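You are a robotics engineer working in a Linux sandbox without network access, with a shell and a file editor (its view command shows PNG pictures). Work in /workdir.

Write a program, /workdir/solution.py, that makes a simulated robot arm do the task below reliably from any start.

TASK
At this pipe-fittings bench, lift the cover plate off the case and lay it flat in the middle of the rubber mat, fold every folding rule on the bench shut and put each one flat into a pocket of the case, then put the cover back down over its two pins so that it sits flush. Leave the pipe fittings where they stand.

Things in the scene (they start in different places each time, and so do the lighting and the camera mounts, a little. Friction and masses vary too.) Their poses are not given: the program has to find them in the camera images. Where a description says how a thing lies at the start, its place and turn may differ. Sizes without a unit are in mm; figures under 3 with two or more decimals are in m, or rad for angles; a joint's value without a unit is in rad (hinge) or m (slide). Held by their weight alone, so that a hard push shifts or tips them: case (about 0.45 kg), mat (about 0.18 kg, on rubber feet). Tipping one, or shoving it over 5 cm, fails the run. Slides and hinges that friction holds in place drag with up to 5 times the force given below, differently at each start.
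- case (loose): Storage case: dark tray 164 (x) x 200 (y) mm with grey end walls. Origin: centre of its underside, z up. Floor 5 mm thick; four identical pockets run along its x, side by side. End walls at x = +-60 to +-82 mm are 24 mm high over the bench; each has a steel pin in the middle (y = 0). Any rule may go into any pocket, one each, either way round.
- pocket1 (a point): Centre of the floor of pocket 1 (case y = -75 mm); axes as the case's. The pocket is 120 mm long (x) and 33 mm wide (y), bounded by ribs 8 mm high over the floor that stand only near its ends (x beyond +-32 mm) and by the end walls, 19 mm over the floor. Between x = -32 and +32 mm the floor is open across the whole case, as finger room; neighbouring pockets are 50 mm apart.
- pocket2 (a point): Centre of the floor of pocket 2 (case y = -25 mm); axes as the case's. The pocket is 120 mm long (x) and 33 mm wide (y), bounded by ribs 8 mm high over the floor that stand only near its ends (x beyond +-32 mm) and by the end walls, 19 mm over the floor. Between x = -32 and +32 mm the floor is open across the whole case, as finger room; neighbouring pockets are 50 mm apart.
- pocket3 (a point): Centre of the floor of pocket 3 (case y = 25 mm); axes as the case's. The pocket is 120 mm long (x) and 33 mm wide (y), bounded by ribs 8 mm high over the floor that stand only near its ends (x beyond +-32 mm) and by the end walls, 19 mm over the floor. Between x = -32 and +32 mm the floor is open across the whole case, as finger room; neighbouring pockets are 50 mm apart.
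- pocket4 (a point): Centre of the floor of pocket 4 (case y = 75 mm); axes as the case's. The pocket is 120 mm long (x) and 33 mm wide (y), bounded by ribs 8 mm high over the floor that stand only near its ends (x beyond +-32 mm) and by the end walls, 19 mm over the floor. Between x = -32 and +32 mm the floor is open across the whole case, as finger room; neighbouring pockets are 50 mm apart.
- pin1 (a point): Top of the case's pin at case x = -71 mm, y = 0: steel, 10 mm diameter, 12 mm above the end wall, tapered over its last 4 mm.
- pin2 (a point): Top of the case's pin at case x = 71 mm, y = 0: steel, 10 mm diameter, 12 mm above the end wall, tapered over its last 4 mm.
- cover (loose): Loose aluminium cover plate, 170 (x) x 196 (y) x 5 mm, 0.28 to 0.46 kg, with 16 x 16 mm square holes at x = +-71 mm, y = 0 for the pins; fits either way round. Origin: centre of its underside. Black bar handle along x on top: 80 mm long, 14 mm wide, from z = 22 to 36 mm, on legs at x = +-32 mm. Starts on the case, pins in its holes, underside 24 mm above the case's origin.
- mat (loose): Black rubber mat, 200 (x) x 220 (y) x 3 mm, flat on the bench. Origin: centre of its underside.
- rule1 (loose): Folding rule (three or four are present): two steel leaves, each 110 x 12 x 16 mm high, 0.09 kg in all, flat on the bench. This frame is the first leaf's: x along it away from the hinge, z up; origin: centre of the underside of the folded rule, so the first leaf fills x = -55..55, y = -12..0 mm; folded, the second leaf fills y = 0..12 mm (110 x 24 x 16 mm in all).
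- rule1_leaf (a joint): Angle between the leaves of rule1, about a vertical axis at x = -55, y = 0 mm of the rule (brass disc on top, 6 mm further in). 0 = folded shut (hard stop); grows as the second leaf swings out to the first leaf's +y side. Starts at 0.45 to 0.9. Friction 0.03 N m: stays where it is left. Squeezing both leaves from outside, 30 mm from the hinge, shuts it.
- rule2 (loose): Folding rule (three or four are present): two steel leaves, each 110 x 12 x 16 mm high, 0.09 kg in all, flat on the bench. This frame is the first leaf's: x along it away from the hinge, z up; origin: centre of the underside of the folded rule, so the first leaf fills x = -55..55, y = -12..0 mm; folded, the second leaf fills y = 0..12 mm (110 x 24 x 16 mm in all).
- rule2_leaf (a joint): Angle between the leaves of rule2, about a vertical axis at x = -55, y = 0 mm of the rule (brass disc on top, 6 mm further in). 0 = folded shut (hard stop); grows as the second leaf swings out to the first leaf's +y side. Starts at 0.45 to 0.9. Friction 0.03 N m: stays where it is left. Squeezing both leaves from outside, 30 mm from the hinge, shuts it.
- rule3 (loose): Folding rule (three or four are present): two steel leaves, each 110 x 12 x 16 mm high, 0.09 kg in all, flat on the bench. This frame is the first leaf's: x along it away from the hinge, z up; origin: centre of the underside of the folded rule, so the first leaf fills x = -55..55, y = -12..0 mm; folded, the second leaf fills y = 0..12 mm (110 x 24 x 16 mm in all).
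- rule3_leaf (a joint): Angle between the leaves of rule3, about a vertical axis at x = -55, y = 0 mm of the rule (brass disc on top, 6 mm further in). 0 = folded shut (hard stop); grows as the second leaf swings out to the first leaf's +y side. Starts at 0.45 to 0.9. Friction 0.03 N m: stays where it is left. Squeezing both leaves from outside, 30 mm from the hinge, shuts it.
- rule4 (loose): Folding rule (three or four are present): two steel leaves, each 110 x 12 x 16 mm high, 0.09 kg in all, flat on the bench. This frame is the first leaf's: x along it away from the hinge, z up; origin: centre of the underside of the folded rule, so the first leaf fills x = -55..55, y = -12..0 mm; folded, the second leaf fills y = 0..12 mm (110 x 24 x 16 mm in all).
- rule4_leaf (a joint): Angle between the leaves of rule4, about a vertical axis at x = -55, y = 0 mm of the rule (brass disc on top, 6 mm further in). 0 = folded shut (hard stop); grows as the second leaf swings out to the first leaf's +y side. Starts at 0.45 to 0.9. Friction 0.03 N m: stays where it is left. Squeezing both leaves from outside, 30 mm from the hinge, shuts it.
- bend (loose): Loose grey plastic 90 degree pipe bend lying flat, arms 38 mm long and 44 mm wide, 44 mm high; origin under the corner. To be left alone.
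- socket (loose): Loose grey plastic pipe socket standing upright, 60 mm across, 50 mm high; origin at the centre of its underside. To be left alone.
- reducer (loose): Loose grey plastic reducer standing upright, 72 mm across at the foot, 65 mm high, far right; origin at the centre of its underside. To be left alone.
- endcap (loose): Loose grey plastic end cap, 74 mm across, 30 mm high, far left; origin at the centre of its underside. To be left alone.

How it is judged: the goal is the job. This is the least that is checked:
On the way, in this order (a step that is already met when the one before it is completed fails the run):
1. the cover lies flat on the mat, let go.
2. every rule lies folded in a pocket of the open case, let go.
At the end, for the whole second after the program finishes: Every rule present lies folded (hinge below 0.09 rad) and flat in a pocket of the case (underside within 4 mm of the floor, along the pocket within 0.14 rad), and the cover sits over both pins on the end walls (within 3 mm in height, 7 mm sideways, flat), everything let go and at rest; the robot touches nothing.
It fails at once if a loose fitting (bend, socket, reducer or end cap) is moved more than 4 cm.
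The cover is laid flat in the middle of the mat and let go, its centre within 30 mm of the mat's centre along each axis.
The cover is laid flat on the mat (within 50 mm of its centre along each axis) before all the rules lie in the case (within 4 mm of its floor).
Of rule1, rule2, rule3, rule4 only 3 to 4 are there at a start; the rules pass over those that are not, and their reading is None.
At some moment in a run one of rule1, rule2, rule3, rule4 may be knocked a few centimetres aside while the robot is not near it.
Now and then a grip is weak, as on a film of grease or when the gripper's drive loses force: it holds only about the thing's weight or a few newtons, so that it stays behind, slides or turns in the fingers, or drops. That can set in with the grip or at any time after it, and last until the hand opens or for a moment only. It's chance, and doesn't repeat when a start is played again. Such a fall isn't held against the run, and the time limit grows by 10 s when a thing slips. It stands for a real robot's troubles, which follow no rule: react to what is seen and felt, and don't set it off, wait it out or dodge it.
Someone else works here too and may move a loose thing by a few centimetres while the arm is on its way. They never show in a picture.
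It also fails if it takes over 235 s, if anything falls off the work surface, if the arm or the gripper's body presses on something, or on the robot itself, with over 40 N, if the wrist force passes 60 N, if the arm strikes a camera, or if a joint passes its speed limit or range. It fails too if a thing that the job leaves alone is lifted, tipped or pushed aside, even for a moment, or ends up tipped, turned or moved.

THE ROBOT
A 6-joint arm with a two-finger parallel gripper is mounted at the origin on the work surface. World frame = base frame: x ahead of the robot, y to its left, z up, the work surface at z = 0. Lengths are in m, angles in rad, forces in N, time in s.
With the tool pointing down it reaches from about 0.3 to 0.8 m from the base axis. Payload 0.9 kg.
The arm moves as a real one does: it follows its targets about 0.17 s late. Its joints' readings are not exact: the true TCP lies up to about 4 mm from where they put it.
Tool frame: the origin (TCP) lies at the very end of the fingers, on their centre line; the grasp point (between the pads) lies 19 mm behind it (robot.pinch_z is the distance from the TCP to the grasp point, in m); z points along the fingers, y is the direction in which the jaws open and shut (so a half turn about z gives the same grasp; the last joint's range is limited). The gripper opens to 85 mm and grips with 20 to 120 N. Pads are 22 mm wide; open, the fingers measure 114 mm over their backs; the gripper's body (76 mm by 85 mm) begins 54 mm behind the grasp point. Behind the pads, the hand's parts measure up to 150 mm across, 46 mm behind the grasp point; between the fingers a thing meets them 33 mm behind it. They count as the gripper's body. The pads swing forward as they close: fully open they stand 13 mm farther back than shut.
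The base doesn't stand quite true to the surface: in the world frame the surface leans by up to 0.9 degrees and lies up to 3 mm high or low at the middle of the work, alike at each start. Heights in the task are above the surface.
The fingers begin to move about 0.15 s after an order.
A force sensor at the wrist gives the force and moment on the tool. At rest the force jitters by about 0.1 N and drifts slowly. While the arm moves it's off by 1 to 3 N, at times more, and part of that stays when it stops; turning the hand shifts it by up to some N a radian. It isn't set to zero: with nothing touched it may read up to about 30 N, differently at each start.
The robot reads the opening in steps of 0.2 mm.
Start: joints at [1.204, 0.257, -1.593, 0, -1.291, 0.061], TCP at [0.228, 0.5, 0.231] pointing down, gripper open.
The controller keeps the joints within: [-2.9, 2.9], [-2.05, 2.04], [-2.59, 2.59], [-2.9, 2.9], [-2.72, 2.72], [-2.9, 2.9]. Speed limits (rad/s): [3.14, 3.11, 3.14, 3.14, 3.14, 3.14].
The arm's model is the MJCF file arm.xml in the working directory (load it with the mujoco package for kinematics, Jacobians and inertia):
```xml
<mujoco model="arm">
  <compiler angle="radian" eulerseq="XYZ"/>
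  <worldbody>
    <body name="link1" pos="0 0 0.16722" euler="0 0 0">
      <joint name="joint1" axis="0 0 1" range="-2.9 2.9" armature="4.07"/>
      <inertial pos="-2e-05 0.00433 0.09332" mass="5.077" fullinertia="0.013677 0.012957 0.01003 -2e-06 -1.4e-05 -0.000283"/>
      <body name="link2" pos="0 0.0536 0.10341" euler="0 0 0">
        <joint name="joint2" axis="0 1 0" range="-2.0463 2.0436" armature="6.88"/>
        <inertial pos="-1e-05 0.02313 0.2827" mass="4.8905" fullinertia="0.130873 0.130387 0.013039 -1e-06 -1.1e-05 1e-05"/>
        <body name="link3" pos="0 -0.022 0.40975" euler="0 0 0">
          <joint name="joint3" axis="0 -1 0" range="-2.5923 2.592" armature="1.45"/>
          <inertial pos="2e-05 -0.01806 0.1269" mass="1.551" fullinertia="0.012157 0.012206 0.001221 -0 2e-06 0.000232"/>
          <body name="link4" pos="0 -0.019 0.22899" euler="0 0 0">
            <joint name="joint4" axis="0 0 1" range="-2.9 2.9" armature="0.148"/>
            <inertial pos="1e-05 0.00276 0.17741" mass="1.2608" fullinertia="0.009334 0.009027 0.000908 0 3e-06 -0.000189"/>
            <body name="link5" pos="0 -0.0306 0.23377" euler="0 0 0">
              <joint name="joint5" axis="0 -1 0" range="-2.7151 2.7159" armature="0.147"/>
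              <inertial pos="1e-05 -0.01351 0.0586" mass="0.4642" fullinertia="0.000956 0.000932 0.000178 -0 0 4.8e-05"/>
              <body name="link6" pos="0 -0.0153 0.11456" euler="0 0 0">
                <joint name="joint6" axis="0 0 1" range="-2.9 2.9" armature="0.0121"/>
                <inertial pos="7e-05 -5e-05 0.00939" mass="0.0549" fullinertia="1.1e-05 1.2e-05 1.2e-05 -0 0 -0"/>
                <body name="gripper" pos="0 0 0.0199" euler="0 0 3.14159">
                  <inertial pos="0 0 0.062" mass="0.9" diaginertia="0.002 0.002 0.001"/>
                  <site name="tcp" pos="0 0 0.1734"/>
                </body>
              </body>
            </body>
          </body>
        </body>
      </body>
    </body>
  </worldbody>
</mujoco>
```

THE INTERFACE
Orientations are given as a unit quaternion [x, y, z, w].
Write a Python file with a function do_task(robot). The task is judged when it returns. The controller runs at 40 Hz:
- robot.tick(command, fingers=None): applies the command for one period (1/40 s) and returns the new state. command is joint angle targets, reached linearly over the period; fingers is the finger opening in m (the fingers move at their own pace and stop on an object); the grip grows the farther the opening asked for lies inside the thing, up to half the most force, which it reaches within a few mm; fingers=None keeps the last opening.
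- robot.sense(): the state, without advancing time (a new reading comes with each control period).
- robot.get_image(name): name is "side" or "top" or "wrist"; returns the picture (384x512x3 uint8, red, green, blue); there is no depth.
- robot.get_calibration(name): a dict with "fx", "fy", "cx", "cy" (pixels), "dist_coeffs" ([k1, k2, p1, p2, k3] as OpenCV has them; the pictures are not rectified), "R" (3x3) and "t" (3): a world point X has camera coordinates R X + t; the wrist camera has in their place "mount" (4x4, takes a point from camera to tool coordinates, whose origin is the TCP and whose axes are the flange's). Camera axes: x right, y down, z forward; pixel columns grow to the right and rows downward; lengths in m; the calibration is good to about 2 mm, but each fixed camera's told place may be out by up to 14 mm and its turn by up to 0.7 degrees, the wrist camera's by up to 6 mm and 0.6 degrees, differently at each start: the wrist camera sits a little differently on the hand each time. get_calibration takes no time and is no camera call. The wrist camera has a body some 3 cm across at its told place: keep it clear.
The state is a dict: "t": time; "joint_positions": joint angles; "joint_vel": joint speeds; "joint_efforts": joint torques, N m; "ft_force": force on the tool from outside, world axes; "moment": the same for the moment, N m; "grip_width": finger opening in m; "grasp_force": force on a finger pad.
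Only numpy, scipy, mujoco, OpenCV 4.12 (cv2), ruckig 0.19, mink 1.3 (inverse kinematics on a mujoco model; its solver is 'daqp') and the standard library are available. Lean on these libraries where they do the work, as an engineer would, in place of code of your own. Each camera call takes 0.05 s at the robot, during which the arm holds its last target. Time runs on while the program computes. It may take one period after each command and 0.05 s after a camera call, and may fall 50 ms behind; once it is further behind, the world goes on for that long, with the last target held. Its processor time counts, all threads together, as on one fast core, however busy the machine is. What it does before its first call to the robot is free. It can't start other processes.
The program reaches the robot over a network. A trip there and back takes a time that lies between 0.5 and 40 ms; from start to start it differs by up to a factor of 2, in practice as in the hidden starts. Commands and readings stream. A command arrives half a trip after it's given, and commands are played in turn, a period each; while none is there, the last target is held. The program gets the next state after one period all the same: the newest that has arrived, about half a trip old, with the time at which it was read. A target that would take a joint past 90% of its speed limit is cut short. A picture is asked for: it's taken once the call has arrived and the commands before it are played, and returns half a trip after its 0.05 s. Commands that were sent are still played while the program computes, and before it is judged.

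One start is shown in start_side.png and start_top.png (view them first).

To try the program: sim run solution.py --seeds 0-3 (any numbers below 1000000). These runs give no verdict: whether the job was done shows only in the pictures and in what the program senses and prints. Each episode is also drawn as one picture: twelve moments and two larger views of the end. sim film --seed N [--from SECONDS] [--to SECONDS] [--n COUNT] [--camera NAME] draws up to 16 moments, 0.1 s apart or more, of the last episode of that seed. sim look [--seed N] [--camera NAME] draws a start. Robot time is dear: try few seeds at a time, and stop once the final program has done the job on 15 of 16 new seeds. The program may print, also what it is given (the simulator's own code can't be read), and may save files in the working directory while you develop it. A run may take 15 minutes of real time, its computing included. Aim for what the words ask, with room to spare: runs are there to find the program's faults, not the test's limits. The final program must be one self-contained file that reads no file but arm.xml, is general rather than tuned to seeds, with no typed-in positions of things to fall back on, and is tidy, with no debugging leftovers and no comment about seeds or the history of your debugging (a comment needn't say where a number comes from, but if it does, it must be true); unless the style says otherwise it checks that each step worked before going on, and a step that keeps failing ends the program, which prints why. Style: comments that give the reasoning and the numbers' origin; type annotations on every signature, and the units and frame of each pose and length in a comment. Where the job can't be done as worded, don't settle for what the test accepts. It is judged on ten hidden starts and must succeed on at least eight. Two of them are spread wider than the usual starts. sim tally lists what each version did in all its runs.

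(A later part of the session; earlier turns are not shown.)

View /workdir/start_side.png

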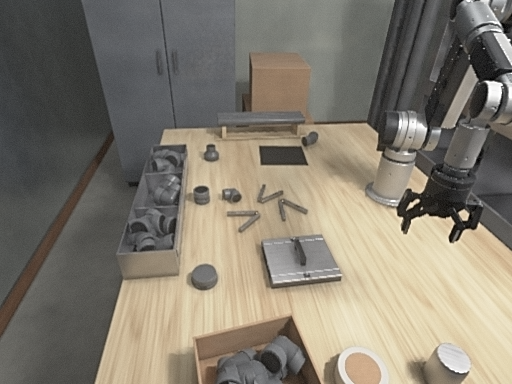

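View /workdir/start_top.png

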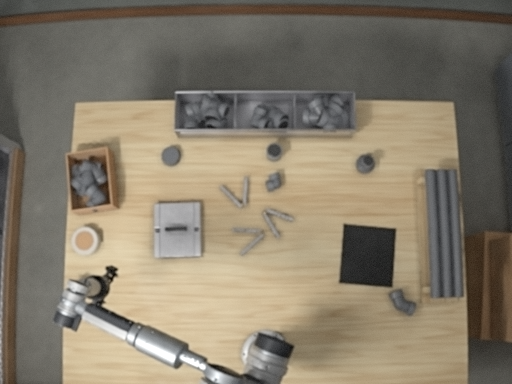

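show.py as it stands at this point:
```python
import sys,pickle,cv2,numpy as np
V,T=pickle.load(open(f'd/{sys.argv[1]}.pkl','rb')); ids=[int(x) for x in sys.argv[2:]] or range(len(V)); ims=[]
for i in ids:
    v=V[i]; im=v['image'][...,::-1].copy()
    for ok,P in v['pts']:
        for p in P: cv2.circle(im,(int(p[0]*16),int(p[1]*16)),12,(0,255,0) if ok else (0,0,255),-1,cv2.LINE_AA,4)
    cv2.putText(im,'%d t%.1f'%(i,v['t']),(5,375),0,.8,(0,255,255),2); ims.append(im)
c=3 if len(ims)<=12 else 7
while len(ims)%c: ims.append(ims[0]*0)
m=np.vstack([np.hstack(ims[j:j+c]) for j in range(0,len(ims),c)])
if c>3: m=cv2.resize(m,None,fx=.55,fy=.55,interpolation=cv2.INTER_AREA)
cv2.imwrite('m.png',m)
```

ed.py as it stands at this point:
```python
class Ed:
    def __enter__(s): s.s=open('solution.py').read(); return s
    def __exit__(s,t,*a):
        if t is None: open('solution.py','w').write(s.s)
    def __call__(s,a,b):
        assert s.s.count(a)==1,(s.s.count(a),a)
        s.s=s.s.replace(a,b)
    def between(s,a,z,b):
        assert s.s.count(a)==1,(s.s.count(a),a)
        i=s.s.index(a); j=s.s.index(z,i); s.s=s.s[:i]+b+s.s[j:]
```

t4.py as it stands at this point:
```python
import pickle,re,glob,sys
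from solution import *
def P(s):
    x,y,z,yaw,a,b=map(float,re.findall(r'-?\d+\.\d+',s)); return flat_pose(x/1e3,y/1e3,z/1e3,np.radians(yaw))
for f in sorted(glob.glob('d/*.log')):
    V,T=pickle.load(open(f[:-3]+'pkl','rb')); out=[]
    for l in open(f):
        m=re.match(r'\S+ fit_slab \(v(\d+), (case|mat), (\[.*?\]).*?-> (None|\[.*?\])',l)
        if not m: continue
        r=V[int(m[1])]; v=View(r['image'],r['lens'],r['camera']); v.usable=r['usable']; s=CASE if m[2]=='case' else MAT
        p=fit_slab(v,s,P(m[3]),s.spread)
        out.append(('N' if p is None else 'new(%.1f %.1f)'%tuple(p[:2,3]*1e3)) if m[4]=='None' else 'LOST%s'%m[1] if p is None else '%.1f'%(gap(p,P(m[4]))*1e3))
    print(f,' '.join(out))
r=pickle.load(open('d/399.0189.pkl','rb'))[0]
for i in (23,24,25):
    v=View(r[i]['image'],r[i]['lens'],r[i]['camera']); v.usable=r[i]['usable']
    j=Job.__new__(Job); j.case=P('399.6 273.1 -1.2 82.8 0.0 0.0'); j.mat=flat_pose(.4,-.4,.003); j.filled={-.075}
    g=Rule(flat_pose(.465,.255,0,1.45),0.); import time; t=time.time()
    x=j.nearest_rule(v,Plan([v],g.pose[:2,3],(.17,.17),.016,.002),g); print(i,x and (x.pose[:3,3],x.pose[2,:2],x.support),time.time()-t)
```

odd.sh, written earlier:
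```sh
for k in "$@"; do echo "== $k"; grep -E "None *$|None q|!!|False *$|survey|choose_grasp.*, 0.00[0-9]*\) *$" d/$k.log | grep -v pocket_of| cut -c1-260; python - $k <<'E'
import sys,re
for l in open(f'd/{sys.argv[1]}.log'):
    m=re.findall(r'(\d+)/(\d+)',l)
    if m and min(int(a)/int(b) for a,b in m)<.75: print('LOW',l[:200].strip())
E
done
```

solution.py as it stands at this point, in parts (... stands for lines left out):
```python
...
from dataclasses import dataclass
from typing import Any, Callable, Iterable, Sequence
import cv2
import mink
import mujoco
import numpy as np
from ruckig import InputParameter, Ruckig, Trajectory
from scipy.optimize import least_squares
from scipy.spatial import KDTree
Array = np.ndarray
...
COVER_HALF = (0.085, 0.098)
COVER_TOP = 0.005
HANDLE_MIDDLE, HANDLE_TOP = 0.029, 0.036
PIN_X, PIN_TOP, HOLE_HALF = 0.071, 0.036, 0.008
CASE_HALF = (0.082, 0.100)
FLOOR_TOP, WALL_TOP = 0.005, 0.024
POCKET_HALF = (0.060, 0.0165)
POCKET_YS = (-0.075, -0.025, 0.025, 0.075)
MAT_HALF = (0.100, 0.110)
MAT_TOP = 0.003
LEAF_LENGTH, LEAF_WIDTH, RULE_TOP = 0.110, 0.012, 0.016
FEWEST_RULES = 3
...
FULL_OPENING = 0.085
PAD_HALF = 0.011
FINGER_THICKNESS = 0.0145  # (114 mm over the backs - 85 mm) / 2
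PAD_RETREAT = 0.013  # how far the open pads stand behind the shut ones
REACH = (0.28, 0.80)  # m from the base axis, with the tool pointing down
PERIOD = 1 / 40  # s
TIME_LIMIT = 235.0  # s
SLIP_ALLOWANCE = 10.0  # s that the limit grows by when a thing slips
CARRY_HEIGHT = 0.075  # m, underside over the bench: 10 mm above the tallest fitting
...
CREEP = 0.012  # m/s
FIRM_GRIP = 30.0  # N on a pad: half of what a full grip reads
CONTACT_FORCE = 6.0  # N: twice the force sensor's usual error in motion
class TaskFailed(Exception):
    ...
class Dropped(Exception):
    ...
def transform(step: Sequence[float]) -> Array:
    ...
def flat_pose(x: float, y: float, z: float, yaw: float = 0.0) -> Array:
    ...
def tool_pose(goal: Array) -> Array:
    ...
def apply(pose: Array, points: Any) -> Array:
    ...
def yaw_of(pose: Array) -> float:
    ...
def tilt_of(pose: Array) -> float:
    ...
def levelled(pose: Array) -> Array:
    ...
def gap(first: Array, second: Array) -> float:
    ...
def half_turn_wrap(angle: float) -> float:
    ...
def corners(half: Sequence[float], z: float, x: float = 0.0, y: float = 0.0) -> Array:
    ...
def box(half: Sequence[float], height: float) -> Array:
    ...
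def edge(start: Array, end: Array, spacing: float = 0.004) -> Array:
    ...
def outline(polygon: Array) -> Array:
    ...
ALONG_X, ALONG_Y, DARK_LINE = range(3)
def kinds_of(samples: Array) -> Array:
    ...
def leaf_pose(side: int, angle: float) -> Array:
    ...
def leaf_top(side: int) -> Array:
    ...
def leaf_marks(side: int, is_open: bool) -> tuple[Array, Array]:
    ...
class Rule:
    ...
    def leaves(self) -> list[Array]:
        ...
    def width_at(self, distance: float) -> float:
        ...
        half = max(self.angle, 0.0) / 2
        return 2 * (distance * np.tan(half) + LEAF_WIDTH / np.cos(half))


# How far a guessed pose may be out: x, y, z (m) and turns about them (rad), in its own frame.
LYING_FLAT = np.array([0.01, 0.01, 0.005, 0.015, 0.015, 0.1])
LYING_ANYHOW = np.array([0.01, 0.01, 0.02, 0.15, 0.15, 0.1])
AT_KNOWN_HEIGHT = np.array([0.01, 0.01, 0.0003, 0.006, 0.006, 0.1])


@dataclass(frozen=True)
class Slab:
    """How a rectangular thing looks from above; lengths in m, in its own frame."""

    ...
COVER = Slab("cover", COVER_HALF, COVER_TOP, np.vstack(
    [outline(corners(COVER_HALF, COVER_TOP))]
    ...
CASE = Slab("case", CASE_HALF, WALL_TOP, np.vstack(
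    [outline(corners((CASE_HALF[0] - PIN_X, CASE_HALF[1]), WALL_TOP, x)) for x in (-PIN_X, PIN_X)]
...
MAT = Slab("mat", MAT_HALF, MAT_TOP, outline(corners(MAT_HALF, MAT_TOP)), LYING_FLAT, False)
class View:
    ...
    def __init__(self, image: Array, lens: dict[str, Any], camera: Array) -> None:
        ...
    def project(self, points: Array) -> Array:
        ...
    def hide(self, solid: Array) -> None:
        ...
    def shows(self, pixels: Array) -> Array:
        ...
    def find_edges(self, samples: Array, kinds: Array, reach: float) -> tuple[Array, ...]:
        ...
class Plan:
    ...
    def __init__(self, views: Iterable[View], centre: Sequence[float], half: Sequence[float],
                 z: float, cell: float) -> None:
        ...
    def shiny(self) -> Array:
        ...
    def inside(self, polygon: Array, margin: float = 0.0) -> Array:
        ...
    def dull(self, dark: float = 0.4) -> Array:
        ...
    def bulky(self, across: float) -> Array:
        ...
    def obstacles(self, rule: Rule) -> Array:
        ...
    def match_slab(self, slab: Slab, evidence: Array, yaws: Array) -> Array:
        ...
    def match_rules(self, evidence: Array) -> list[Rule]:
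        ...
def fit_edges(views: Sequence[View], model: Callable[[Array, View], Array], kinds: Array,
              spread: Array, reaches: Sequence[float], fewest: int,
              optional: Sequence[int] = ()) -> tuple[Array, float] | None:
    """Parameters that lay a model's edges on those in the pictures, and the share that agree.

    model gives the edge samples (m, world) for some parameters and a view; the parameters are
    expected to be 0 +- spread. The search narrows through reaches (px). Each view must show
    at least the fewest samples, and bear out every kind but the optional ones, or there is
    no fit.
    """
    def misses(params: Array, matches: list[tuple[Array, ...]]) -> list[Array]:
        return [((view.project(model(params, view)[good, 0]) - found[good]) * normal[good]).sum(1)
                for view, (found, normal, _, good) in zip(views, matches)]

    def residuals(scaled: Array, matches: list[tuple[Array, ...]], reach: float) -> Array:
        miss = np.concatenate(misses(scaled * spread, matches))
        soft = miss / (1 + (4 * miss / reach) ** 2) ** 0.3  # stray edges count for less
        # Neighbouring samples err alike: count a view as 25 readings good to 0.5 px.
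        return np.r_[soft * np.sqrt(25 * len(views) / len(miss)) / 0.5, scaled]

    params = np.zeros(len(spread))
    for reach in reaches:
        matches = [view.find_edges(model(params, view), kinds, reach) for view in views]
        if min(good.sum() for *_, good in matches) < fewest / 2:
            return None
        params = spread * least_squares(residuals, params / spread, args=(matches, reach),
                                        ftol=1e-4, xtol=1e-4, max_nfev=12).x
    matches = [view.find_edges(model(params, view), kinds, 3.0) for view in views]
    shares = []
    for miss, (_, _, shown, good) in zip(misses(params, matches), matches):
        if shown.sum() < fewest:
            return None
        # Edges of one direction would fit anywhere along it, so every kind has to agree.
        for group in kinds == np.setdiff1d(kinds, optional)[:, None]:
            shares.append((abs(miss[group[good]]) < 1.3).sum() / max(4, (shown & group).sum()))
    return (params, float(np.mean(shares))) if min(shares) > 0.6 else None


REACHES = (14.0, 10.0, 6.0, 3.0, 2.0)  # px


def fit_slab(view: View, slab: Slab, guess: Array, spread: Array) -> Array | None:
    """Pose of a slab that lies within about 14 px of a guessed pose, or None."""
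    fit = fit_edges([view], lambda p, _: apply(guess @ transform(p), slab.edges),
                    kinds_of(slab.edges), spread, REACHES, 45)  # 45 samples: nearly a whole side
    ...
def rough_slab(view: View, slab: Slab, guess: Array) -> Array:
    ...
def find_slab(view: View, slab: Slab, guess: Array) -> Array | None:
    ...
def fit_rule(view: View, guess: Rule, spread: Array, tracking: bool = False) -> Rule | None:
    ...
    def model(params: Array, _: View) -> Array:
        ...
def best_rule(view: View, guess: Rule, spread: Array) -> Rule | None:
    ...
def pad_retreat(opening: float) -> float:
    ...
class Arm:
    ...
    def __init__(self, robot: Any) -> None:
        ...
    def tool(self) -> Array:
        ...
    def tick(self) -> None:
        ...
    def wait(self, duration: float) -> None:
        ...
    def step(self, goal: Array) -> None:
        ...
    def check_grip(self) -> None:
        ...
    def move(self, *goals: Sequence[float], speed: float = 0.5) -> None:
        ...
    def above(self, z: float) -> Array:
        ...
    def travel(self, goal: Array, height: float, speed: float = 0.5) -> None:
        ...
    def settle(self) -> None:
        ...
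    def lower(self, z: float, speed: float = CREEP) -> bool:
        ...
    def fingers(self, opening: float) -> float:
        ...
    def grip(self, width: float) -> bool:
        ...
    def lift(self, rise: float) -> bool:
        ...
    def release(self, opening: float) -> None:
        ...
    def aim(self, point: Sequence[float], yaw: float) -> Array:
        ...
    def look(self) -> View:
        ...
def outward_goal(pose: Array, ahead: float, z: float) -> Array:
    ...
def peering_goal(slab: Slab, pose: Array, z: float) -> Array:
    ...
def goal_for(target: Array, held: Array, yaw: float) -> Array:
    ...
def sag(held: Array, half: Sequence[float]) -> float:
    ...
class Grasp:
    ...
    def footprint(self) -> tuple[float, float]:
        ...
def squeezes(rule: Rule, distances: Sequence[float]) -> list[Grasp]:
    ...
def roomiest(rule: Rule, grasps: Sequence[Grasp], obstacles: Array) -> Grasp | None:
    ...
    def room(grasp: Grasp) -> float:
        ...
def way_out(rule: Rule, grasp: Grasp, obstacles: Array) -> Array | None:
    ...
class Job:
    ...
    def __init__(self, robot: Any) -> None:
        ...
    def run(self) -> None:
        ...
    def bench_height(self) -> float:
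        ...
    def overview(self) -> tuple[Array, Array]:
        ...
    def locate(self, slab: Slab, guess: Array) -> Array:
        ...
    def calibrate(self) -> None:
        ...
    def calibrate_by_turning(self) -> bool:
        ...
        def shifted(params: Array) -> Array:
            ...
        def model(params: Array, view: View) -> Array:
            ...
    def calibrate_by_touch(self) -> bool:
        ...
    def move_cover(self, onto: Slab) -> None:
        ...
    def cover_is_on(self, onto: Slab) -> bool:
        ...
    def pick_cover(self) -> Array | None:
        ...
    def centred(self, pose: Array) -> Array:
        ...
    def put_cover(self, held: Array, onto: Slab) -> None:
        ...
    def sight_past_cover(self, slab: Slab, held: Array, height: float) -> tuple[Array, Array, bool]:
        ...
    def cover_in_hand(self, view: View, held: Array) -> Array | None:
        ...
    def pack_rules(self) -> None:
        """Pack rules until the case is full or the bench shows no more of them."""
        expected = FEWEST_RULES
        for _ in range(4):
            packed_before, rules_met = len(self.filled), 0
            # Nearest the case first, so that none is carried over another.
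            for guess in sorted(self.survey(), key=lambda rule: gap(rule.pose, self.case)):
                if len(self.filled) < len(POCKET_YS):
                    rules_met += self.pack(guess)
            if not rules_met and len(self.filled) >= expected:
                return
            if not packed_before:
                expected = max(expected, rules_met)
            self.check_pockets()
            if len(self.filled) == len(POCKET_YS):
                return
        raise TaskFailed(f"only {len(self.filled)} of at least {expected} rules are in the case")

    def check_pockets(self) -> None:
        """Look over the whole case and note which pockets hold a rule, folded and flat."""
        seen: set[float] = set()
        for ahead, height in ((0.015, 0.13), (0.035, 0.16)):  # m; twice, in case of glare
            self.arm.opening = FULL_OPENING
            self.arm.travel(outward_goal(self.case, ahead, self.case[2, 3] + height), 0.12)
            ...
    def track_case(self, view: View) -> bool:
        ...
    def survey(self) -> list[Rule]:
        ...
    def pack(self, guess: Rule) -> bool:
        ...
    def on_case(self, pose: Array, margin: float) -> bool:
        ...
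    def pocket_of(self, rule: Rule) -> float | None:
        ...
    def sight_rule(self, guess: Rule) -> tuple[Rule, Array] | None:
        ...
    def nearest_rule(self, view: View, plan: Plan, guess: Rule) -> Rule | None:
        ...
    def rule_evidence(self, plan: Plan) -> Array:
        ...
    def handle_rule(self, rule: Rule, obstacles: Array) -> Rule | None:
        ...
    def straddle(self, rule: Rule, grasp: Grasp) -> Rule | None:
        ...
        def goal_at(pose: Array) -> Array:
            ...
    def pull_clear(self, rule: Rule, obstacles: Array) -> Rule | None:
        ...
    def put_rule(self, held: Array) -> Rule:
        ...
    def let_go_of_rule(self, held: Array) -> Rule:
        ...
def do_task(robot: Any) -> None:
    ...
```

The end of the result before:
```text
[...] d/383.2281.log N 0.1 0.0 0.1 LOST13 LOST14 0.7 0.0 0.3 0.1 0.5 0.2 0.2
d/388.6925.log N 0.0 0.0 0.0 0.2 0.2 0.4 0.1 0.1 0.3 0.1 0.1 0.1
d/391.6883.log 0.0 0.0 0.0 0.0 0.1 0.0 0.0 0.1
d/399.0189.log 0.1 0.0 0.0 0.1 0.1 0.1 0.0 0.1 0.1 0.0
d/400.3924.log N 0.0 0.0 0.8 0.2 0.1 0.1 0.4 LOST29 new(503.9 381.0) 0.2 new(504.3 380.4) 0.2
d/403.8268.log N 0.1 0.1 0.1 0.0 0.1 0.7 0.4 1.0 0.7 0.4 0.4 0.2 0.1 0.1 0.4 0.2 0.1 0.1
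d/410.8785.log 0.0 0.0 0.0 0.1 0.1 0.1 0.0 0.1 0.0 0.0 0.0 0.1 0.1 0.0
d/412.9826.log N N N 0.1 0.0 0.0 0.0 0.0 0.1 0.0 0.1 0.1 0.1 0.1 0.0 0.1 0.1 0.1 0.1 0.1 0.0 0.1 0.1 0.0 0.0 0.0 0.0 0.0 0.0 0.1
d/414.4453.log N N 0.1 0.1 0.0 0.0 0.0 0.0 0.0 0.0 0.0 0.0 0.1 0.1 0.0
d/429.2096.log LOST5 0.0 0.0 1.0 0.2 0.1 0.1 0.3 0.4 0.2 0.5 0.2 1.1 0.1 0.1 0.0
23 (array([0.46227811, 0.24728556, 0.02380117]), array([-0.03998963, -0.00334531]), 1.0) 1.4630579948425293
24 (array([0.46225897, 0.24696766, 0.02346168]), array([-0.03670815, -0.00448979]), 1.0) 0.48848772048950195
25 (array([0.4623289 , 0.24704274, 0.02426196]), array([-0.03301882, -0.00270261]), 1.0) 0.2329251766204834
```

```bash
cd /workdir; grep -hE "fit_slab \(v1[34], (case|mat)" d/383.2281.log; grep -h "fit_slab (v29" d/400.3924.log; grep -h "fit_slab (v5, mat" d/429.2096.log; python show.py 383.2281 13 14; cp m.png a.png; python show.py 400.3924 29; cp m.png b.png;  python show.py 429.2096 5; python -c "
import cv2,numpy as np
cv2.imwrite('m.png',np.vstack([cv2.imread('a.png')[:,:1024],np.hstack([cv2.imread('b.png')[:,:512],cv2.imread('m.png')[:,:512]])]))"
```

View /workdir/m.png

```text
30.3 fit_slab (v13, case, [484.1 -338.9 2.6 y80.8 t0.000,0.000], ~) -> [484.4 -337.9 2.7 y80.7 t-0.005,0.000] 
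31.3 fit_slab (v14, case, [483.4 -338.9 2.7 y80.7 t0.000,0.000], ~) -> [483.8 -337.8 2.8 y80.6 t-0.001,0.004] 
82.8 fit_slab (v29, case, [503.6 380.9 -1.2 y85.1 t0.000,0.000], ~) -> [505.1 381.2 -0.2 y85.1 t-0.008,-0.009] q 13/13 139/143
17.2 fit_slab (v5, mat, [572.2 -301.5 -1.0 y87.0 t0.000,0.000], ~) -> [569.7 -304.0 4.1 y88.0 t-0.005,-0.001]
```

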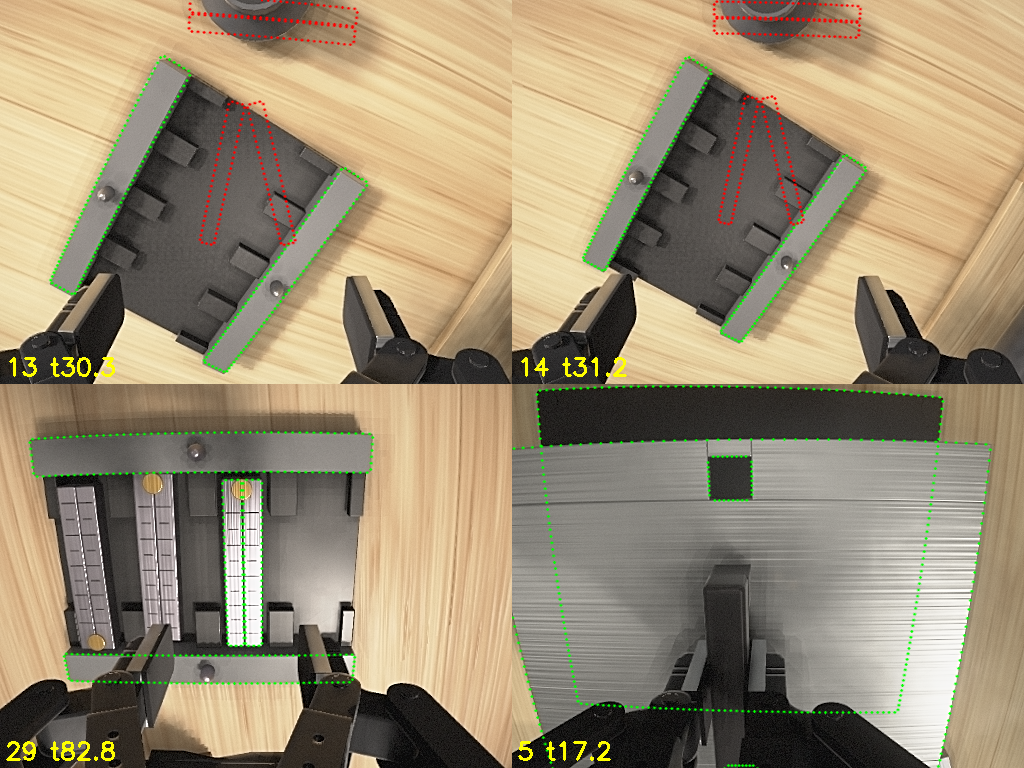

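```bash
cd /workdir; cat > t5.py <<'EOF'
import pickle,re
from solution import *
import solution as so
def P(s):
    x,y,z,yaw=s; return flat_pose(x/1e3,y/1e3,z/1e3,np.radians(yaw))
ims=[]
for k,i,g in (('383.2281',13,(484.1,-338.9,2.6,80.8)),('400.3924',29,(503.6,380.9,-1.2,85.1))):
    r=pickle.load(open(f'd/{k}.pkl','rb'))[0][i]; v=View(r['image'],r['lens'],r['camera']); v.usable=r['usable']
    ls=so.least_squares; last={}
    def L(*a,**kw): x=ls(*a,**kw); last['x']=x.x*CASE.spread; print(kw['args'][1],(last['x']*1e3).round(1)); return x
    so.least_squares=L; print(fit_slab(v,CASE,P(g),CASE.spread)); so.least_squares=ls
    S=apply(P(g)@transform(last['x']),CASE.edges); f,n,sh,gd=v.find_edges(S,kinds_of(CASE.edges),3.); at=v.project(S[:,0]); m=abs(((at-f)*n).sum(1))
    im=cv2.resize(r['image'][...,::-1],None,fx=2,fy=2)
    for p,a,b,c in zip(at,sh,gd,m):
        if a: cv2.circle(im,(int(p[0]*2+.5),int(p[1]*2+.5)),2,(0,255,0) if b and c<1.3 else (0,0,255) if b else (255,0,0),-1)
    ims.append(im)
cv2.imwrite('m.png',np.hstack(ims))
EOF
python t5.py
```

View /workdir/m.png

```text
14.0 [ 1.3  0.6  0.1  4.4 13.1 -4.9]
10.0 [ 1.3  0.6  0.2  6.  11.  -3.9]
6.0 [ 1.1  0.3  0.3  6.1  8.6 -3. ]
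3.0 [ 1.1 -0.   0.2  1.6  3.8 -2.3]
2.0 [ 1.  -0.1  0.1  1.   2.1 -2.1]
None
14.0 [ 0.5 -1.5  0.5 -9.   7.9  1. ]
10.0 [ 0.5 -1.5  0.6 -7.6  6.6  1.1]
6.0 [ 0.5 -1.6  0.6 -6.5  5.5  0.8]
3.0 [ 0.6 -1.6  0.5 -5.6  4.2  0.3]
2.0 [ 0.6 -1.4  0.3 -4.1  2.   0.2]
None
```

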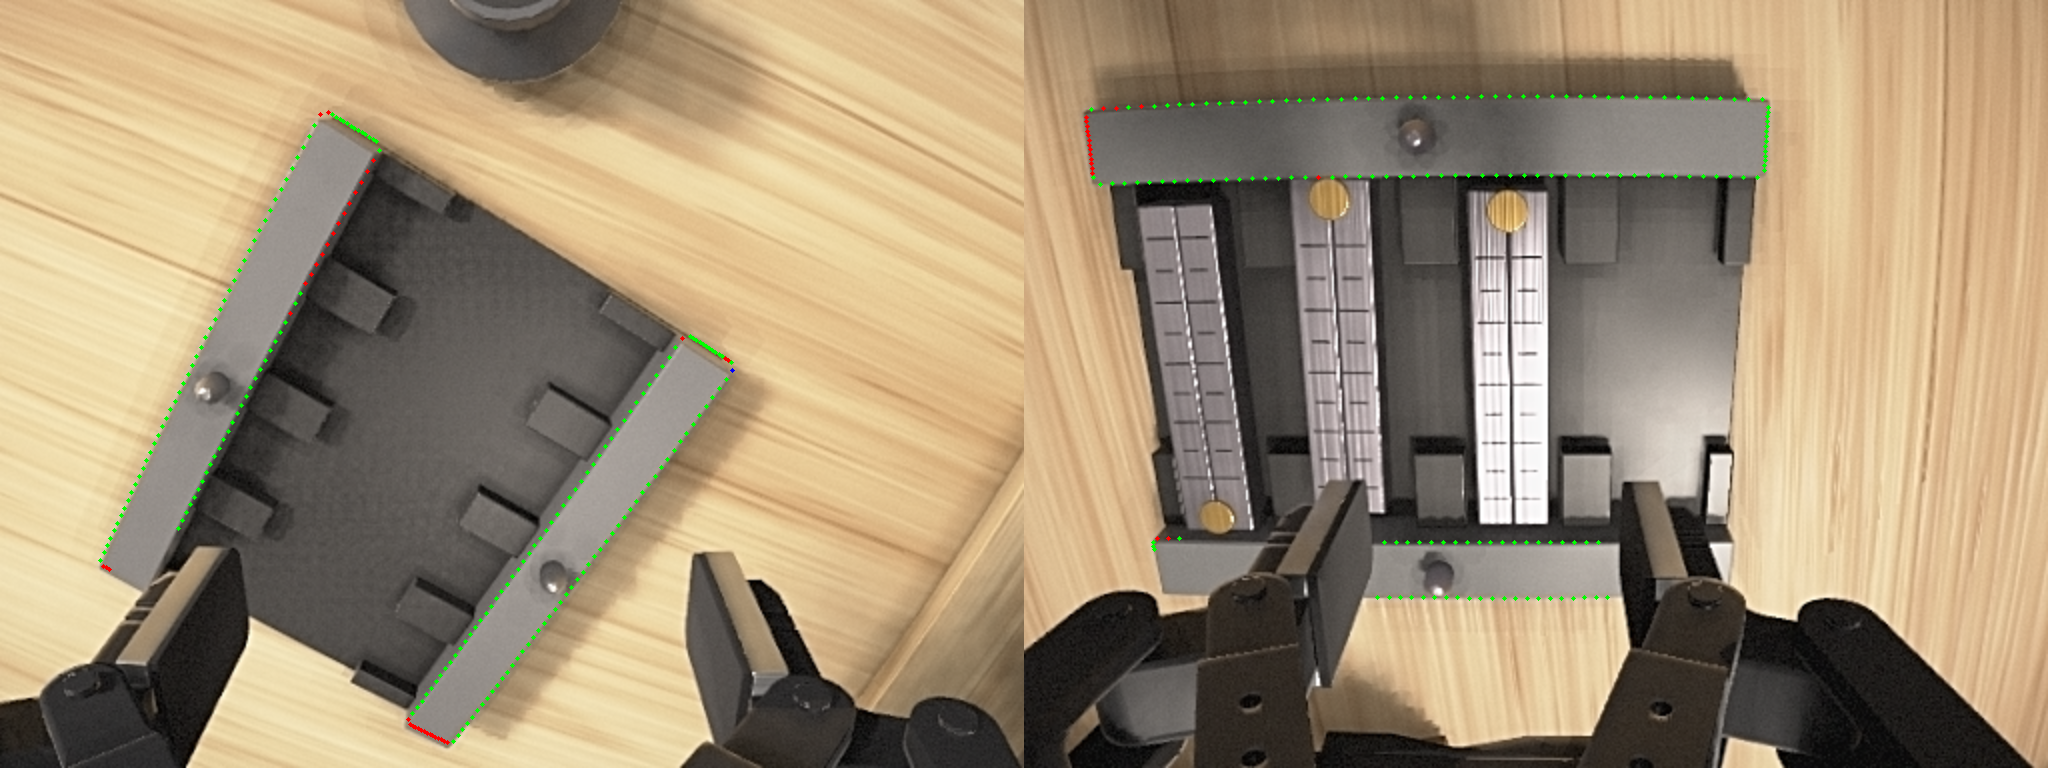

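```bash
cd /workdir; python - <<'EOF'
from ed import Ed
with Ed() as rep:
    rep("REACHES = (14.0, 10.0, 6.0, 3.0, 2.0)  # px","REACHES = (14.0, 10.0, 6.0, 4.0, 3.0)  # px, for slabs")
    rep("kinds, 3.0) for view in views]\n    shares","kinds, 1.6 * reach) for view in views]\n    shares")
    rep("(abs(miss[group[good]]) < 1.3).sum() / max(4, (shown & group).sum()))","(abs(miss[group[good]]) < 0.7 * reach).sum() / max(4, (shown & group).sum()))")
    rep("0.01, 0.01, 0.0003, 0.006","0.01, 0.01, 0.0005, 0.006")
EOF
python t4.py | grep -c LOST; python t4.py | grep -E "LOST|1849"
cat > boxed.py <<'EOF'
exec(open('dev.py').read())
# test only: pretend that an obstacle stands 12 mm from a leaf at chosen sightings
hr=so.Job.handle_rule; N=[0]
def handle_rule(s,rule,obs):
    N[0]+=1
    if N[0] in (1,5,8):
        side=1 if N[0]==1 else -1
        lo,hi=(0.0,0.05) if rule.angle>.2 else (0.03,0.08)
        obs=np.vstack([obs,so.apply(rule.pose@so.leaf_pose(side,rule.angle),[(x,side*.024,0) for x in np.arange(lo,hi,.002)])])
    return hr(s,rule,obs)
so.Job.handle_rule=handle_rule
EOF
sim run boxed.py --seeds 12,14 || sim run boxed.py --seeds 14
```

```text
1
d/383.1849.log 0.0 0.0 0.0 0.1 0.1 0.1 0.0 0.1 0.3 new(498.9 348.4) new(498.7 348.4) new(498.5 348.2) new(498.6 348.4) new(498.9 348.5) new(498.6 348.4) new(498.7 348.4) new(498.9 348.5) new(498.7 348.4) new(498.8 348.4)
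d/429.2096.log LOST5 0.0 0.0 0.7 0.2 0.1 0.0 0.2 0.2 0.1 0.3 0.2 0.9 0.1 0.1 0.0
seed 12: ran (133.24 s, 4.99 s of it while the program computed)
  peaks (forces smoothed over 0.04 s; joint_speed as a share of its limit): {'wrist_N': 25.94, 'joint_speed': 0.53}; upsets: ['rule2 knocked at 13.1 s']
  printed:
    A rule has no room beside it and is moved clear.
    A rule has no room beside it and is moved clear.
    A rule has no room beside it and is moved clear.
    Done: 3 rules are packed and the cover is back on.
    key 399.0189
seed 14: ran (133.17 s, 5.05 s of it while the program computed)
  peaks (forces smoothed over 0.04 s; joint_speed as a share of its limit): {'wrist_N': 28.86, 'joint_speed': 0.53}; upsets: ['rule4 knocked at 41.1 s']
  printed:
    A rule has no room beside it and is moved clear.
    A rule has no room beside it and is moved clear.
    A rule has no room beside it and is moved clear.
    Done: 3 rules are packed and the cover is back on.
    key 383.1849
seed 12 drawn, picture: /workdir/pics/film_26_12.png
seed 14 drawn, picture: /workdir/pics/film_26_14.png
2 run
```

```bash
cd /workdir; grep -B8 -A2 pull_clear d/399.0189.log | cut -c1-170 | head -50; sed -i 's/best_rule.\*None//' odd.sh; time sim run dev.py --seeds 20-27
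```

```text
29.8 roomiest  -> None 
29.8 roomiest  -> G(72,36 open 22) 
31.3 track (v12, R([550.7 38.1 2.5 y179.2 t-0.016,0.002] a0.79)) -> R([550.4 38.6 1.5 y179.4 t-0.011,0.002] a0.78) q 93/98 32/32 32/32
33.1 lower (, 0.0054, 0.0150) -> False goal [533.3   2.6   5.4] err [-0.1 -0.1  0.2]
33.1 straddle  -> R([550.4 38.6 1.5 y179.4 t-0.011,0.002] a0.78) 
33.5 fingers (, 0.0000) -> 0.0101 gf 63
36.1 lower (, 0.0044) -> True goal [498.   38.    5.2] err [ 0.2 -0.1 -0. ]
36.5 fingers (, 0.0220) -> 0.0219 gf 0
36.5 pull_clear  -> R([515.4 73.4 2.5 y179.2 t-0.016,0.002] a0.79) 
38.3 best_rule (v13, R([518.4 72.9 2.5 y178.5 t0.000,0.000] a0.79), ~) -> R([515.8 73.1 2.0 y179.1 t-0.015,-0.001] a0.79) s1.00
38.3 roomiest  -> G(30,0 open 74) 
--
62.4 roomiest  -> None 
62.4 roomiest  -> G(95,0 open 38) 
63.8 track (v22, R([688.9 115.0 4.6 y-145.2 t-0.024,0.003] a0.00)) -> R([688.1 115.2 2.8 y-145.1 t-0.002,0.004] a-0.00) q 50/54 31/32 32/32
65.7 lower (, 0.0067, 0.0150) -> False goal [655.3  92.3   6.7] err [-0.  -0.3  0.2]
65.7 straddle  -> R([688.1 115.2 2.8 y-145.1 t-0.002,0.004] a-0.00) 
66.1 fingers (, 0.0000) -> 0.0203 gf 60
68.6 lower (, 0.0057) -> True goal [642.3  44.    7.3] err [ 0.4  0.2 -0. ]
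69.0 fingers (, 0.0380) -> 0.0380 gf 0
69.0 pull_clear  -> R([676.0 66.7 4.6 y-145.2 t-0.024,0.003] a0.00) 
70.7 best_rule (v23, R([675.5 66.4 4.6 y-144.0 t0.000,0.000] a0.00), ~) -> R([676.1 66.9 4.4 y-145.1 t-0.014,0.003] a0.00) s1.00
70.7 roomiest  -> G(55,0 open 38) 
--
89.9 roomiest  -> None 
89.9 roomiest  -> G(95,0 open 38) 
91.3 track (v30, R([485.3 -122.7 2.6 y54.4 t-0.011,0.000] a-0.00)) -> R([485.0 -122.5 1.7 y54.5 t-0.008,-0.003] a-0.00) q 32/32 14/14 20/20
93.0 lower (, 0.0054, 0.0150) -> False goal [508.3 -90.    5.4] err [-0.  -0.   0.2]
93.0 straddle  -> R([485.0 -122.5 1.7 y54.5 t-0.008,-0.003] a-0.00) 
93.4 fingers (, 0.0000) -> 0.0205 gf 60
95.9 lower (, 0.0044) -> True goal [495.3 -41.7   5.4] err [ 0.2 -0.1 -0.1]
96.3 fingers (, 0.0380) -> 0.0380 gf 0
96.3 pull_clear  -> R([472.3 -74.4 2.6 y54.4 t-0.011,0.000] a-0.00) 
97.8 best_rule (v31, R([472.6 -73.9 2.6 y54.0 t0.000,0.000] a0.00), ~) -> R([472.3 -74.5 2.0 y54.2 t-0.004,0.009] a-0.00) s0.98
97.8 roomiest  -> G(55,0 open 38) 
seed 20: ran (111.57 s, 4.67 s of it while the program computed)
  peaks (forces smoothed over 0.04 s; joint_speed as a share of its limit): {'wrist_N': 29.24, 'joint_speed': 0.57}; upsets: ['mat was moved 26 mm at 16.1 s']
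  printed:
    Done: 3 rules are packed and the cover is back on.
    key 362.8818
seed 21: ran (117.5 s, 5.08 s of it while the program computed)
  peaks (forces smoothed over 0.04 s; joint_speed as a share of its limit): {'wrist_N': 24.01, 'joint_speed': 0.53}; upsets: ['rule1 knocked at 35.0 s']
  printed:
    Done: 3 rules are packed and the cover is back on.
    key 406.7263
seed 22: ran (129.13 s, 5.38 s of it while the program computed)
  peaks (forces smoothed over 0.04 s; joint_speed as a share of its limit): {'wrist_N': 25.1, 'joint_speed': 0.64}
  printed:
    Done: 4 rules are packed and the cover is back on.
    key 411.9622
seed 23: ran (121.02 s, 4.73 s of it while the program computed)
  peaks (forces smoothed over 0.04 s; joint_speed as a share of its limit): {'wrist_N': 23.43, 'joint_speed': 0.59}; upsets: ['mat was moved 27 mm at 17.1 s', 'rule4 knocked at 28.4 s']
  printed:
    The grip is weak.
    Done: 3 rules are packed and the cover is back on.
    key 379.2621
seed 24: ran (129.75 s, 6.68 s of it while the program computed)
  peaks (forces smoothed over 0.04 s; joint_speed as a share of its limit): {'wrist_N': 27.73, 'joint_speed': 0.65}; upsets: ['mat was moved 35 mm at 15.4 s', 'rule2 knocked at 25.7 s']
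  printed:
    Done: 4 rules are packed and the cover is back on.
    key 418.3917
seed 25: ran (118.69 s, 4.58 s of it while the program computed)
  peaks (forces smoothed over 0.04 s; joint_speed as a share of its limit): {'wrist_N': 26.61, 'joint_speed': 0.69}
  printed:
    The grip is weak.
    Done: 3 rules are packed and the cover is back on.
    key 399.7972
seed 26: ran (109.19 s, 4.72 s of it while the program computed)
  peaks (forces smoothed over 0.04 s; joint_speed as a share of its limit): {'wrist_N': 24.08, 'joint_speed': 0.56}; upsets: ['rule1 knocked at 47.1 s']
  printed:
    Done: 3 rules are packed and the cover is back on.
    key 402.8009
seed 27: ran (145.41 s, 5.54 s of it while the program computed)
  peaks (forces smoothed over 0.04 s; joint_speed as a share of its limit): {'wrist_N': 26.31, 'joint_speed': 0.59}; upsets: ['mat was moved 32 mm at 15.6 s']
  printed:
    The grip is weak.
    The grip is weak.
    Done: 4 rules are packed and the cover is back on.
    key 383.3046
seed 20 drawn, picture: /workdir/pics/film_34_20.png
seed 21 drawn, picture: /workdir/pics/film_34_21.png
seed 22 drawn, picture: /workdir/pics/film_34_22.png
seed 23 drawn, picture: /workdir/pics/film_34_23.png
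seed 24 drawn, picture: /workdir/pics/film_34_24.png
seed 25 drawn, picture: /workdir/pics/film_34_25.png
seed 26 drawn, picture: /workdir/pics/film_34_26.png
seed 27 drawn, picture: /workdir/pics/film_34_27.png
8 run

real	3m33.256s
user	0m0.022s
sys	0m0.004s
```

```bash
cd /workdir; K="362.8818 406.7263 411.9622 379.2621 418.3917 399.7972 402.8009 383.3046"; for k in $K; do echo == $k; grep -E "(track|fit_slab|straddle|roomiest|pick_cover).*-> None|!!|pack  -> False|cover_is_on  -> False|survey" d/$k.log | cut -c1-250; grep -c "best_rule.*None" d/$k.log; grep -o "s0\.[0-8]." d/$k.log | tr '\n' ' '; grep -o "G(.*)" d/$k.log | tr '\n' ' '; echo; done
cat > ends.py <<'EOF'
import sys,pickle,cv2,numpy as np
run=sys.argv[1]; rows=[]
for a in sys.argv[2:]:
    s,k=a.split(':'); V,T=pickle.load(open(f'd/{k}.pkl','rb')); t=[float(l.split()[0]) for l in open(f'd/{k}.log') if 'check_pockets' in l][-1]
    v=[v for v in V if v['t']<=t][-1]; f=cv2.imread(f'pics/film_{run}_{s}.png')[675:]
    r=np.hstack([cv2.resize(v['image'][...,::-1],(320,240)),cv2.resize(f,(640,240),interpolation=cv2.INTER_AREA)]); cv2.putText(r,s,(5,230),0,.8,(0,255,255),2); rows.append(r)
cv2.imwrite('m.png',np.vstack([np.hstack(rows[i:i+2]) for i in range(0,len(rows),2)]))
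EOF
python ends.py 34 20:362.8818 21:406.7263 22:411.9622 23:379.2621 24:418.3917 25:399.7972 26:402.8009 27:383.3046
```

View /workdir/m.png

```text
== 362.8818
17.6 fit_slab (v5, mat, [542.5 -382.1 -0.5 y100.0 t0.000,0.000], ~) -> None 
18.5 fit_slab (v6, mat, [517.5 -377.1 -0.5 y103.0 t0.000,0.000], ~) -> None 
29.5 survey  -> (R([640.3 -50.9 1.4 y-48.0 t0.000,0.000] a0.73), R([412.0 -127.6 1.4 y178.5 t0.000,0.000] a0.58), R([497.2 118.2 1.4 y84.0 t0.000,0.000] a0.84)) 
95.0 survey  -> () 
1
G(30,0 open 79) G(55,0 open 38) G(30,0 open 70) G(55,0 open 38) G(30,0 open 62) G(55,0 open 38) 
== 406.7263
27.9 survey  -> (R([704.0 66.2 1.2 y-36.0 t0.000,0.000] a0.63), R([614.5 236.4 1.2 y-120.0 t0.000,0.000] a0.84), R([493.8 41.2 1.2 y21.0 t0.000,0.000] a0.52)) 
31.9 track (v12, R([490.7 45.1 -0.6 y20.7 t-0.099,-0.008] a0.47)) -> None 
31.9 straddle  -> None 
100.5 survey  -> () 
1
G(30,0 open 58) G(30,0 open 58) G(55,0 open 38) G(30,0 open 64) G(55,0 open 38) G(30,0 open 78) G(55,0 open 38) 
== 411.9622
27.1 survey  -> (R([624.3 217.8 1.0 y-34.5 t0.000,0.000] a0.79), R([587.9 -180.0 1.0 y-142.5 t0.000,0.000] a0.89), R([634.4 30.6 1.0 y-46.5 t0.000,0.000] a0.79), R([476.1 -17.6 1.0 y136.5 t0.000,0.000] a0.68)) 
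0
G(30,0 open 70) G(55,0 open 38) G(30,0 open 70) G(55,0 open 38) G(30,0 open 66) G(55,0 open 38) G(30,0 open 79) G(55,0 open 38) 
== 379.2621
18.7 fit_slab (v5, mat, [557.4 333.9 4.1 y85.0 t0.000,0.000], ~) -> None 
29.8 survey  -> (R([612.6 -117.3 2.0 y114.0 t0.000,0.000] a0.52), R([478.6 12.7 2.0 y-138.0 t0.000,0.000] a0.63), R([632.2 79.2 2.0 y151.5 t0.000,0.000] a0.58)) 
95.6 survey  -> () 
103.8 pick_cover  -> None 
105.4 cover_is_on  -> False 
1
G(30,0 open 61) G(55,0 open 38) G(30,0 open 65) G(55,0 open 38) G(30,0 open 63) G(55,0 open 38) 
== 418.3917
16.9 fit_slab (v5, mat, [546.8 -279.5 -1.3 y80.0 t0.000,0.000], ~) -> None 
17.8 fit_slab (v6, mat, [550.6 -282.8 -1.3 y80.0 t0.000,0.000], ~) -> None 
28.8 survey  -> (R([587.7 279.4 1.0 y132.0 t0.000,0.000] a0.84), R([626.6 101.0 1.0 y91.5 t0.000,0.000] a0.58), R([462.3 150.2 1.0 y-4.5 t0.000,0.000] a0.58), R([540.7 -3.6 1.0 y-75.0 t0.000,0.000] a0.52)) 
4
G(30,0 open 77) G(55,0 open 38) G(30,0 open 63) G(55,0 open 38) G(30,0 open 63) G(55,0 open 38) G(30,0 open 62) G(55,0 open 38) 
== 399.7972
15.7 pick_cover  -> None 
17.4 cover_is_on  -> False 
35.5 survey  -> (R([648.2 211.7 1.0 y-94.5 t0.000,0.000] a0.47), R([623.6 20.8 1.0 y109.5 t0.000,0.000] a0.89), R([429.8 76.3 1.0 y111.0 t0.000,0.000] a0.63)) 
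100.9 survey  -> () 
111.2 fit_slab (v37, case, [494.9 -276.4 3.0 y87.7 t0.000,0.000], ~) -> None 
1
G(30,0 open 77) G(55,0 open 38) G(30,0 open 65) G(55,0 open 38) G(30,0 open 59) G(55,0 open 38) 
== 402.8009
27.5 survey  -> (R([582.7 7.0 0.7 y162.0 t0.000,0.000] a0.94), R([626.8 209.5 0.7 y-76.5 t0.000,0.000] a0.79), R([476.3 -133.5 0.7 y-76.5 t0.000,0.000] a0.58)) 
92.6 survey  -> () 
1
G(30,0 open 63) G(55,0 open 38) G(30,0 open 80) G(55,0 open 38) G(30,0 open 70) G(55,0 open 38) 
== 383.3046
17.4 fit_slab (v5, mat, [463.0 -298.9 -0.1 y82.0 t0.000,0.000], ~) -> None 
28.6 survey  -> (R([668.2 120.2 1.2 y-61.5 t0.000,0.000] a0.58), R([547.5 33.8 1.2 y112.5 t0.000,0.000] a0.89), R([432.6 141.3 1.2 y-25.5 t0.000,0.000] a0.89), R([545.7 -96.8 1.2 y-61.5 t0.000,0.000] a0.68)) 
120.7 pick_cover  -> None 
122.3 cover_is_on  -> False 
128.6 pick_cover  -> None 
130.2 cover_is_on  -> False 
0
G(30,0 open 74) G(55,0 open 38) G(30,0 open 59) G(55,0 open 38) G(30,0 open 78) G(55,0 open 38) G(30,0 open 66) G(55,0 open 38)
```

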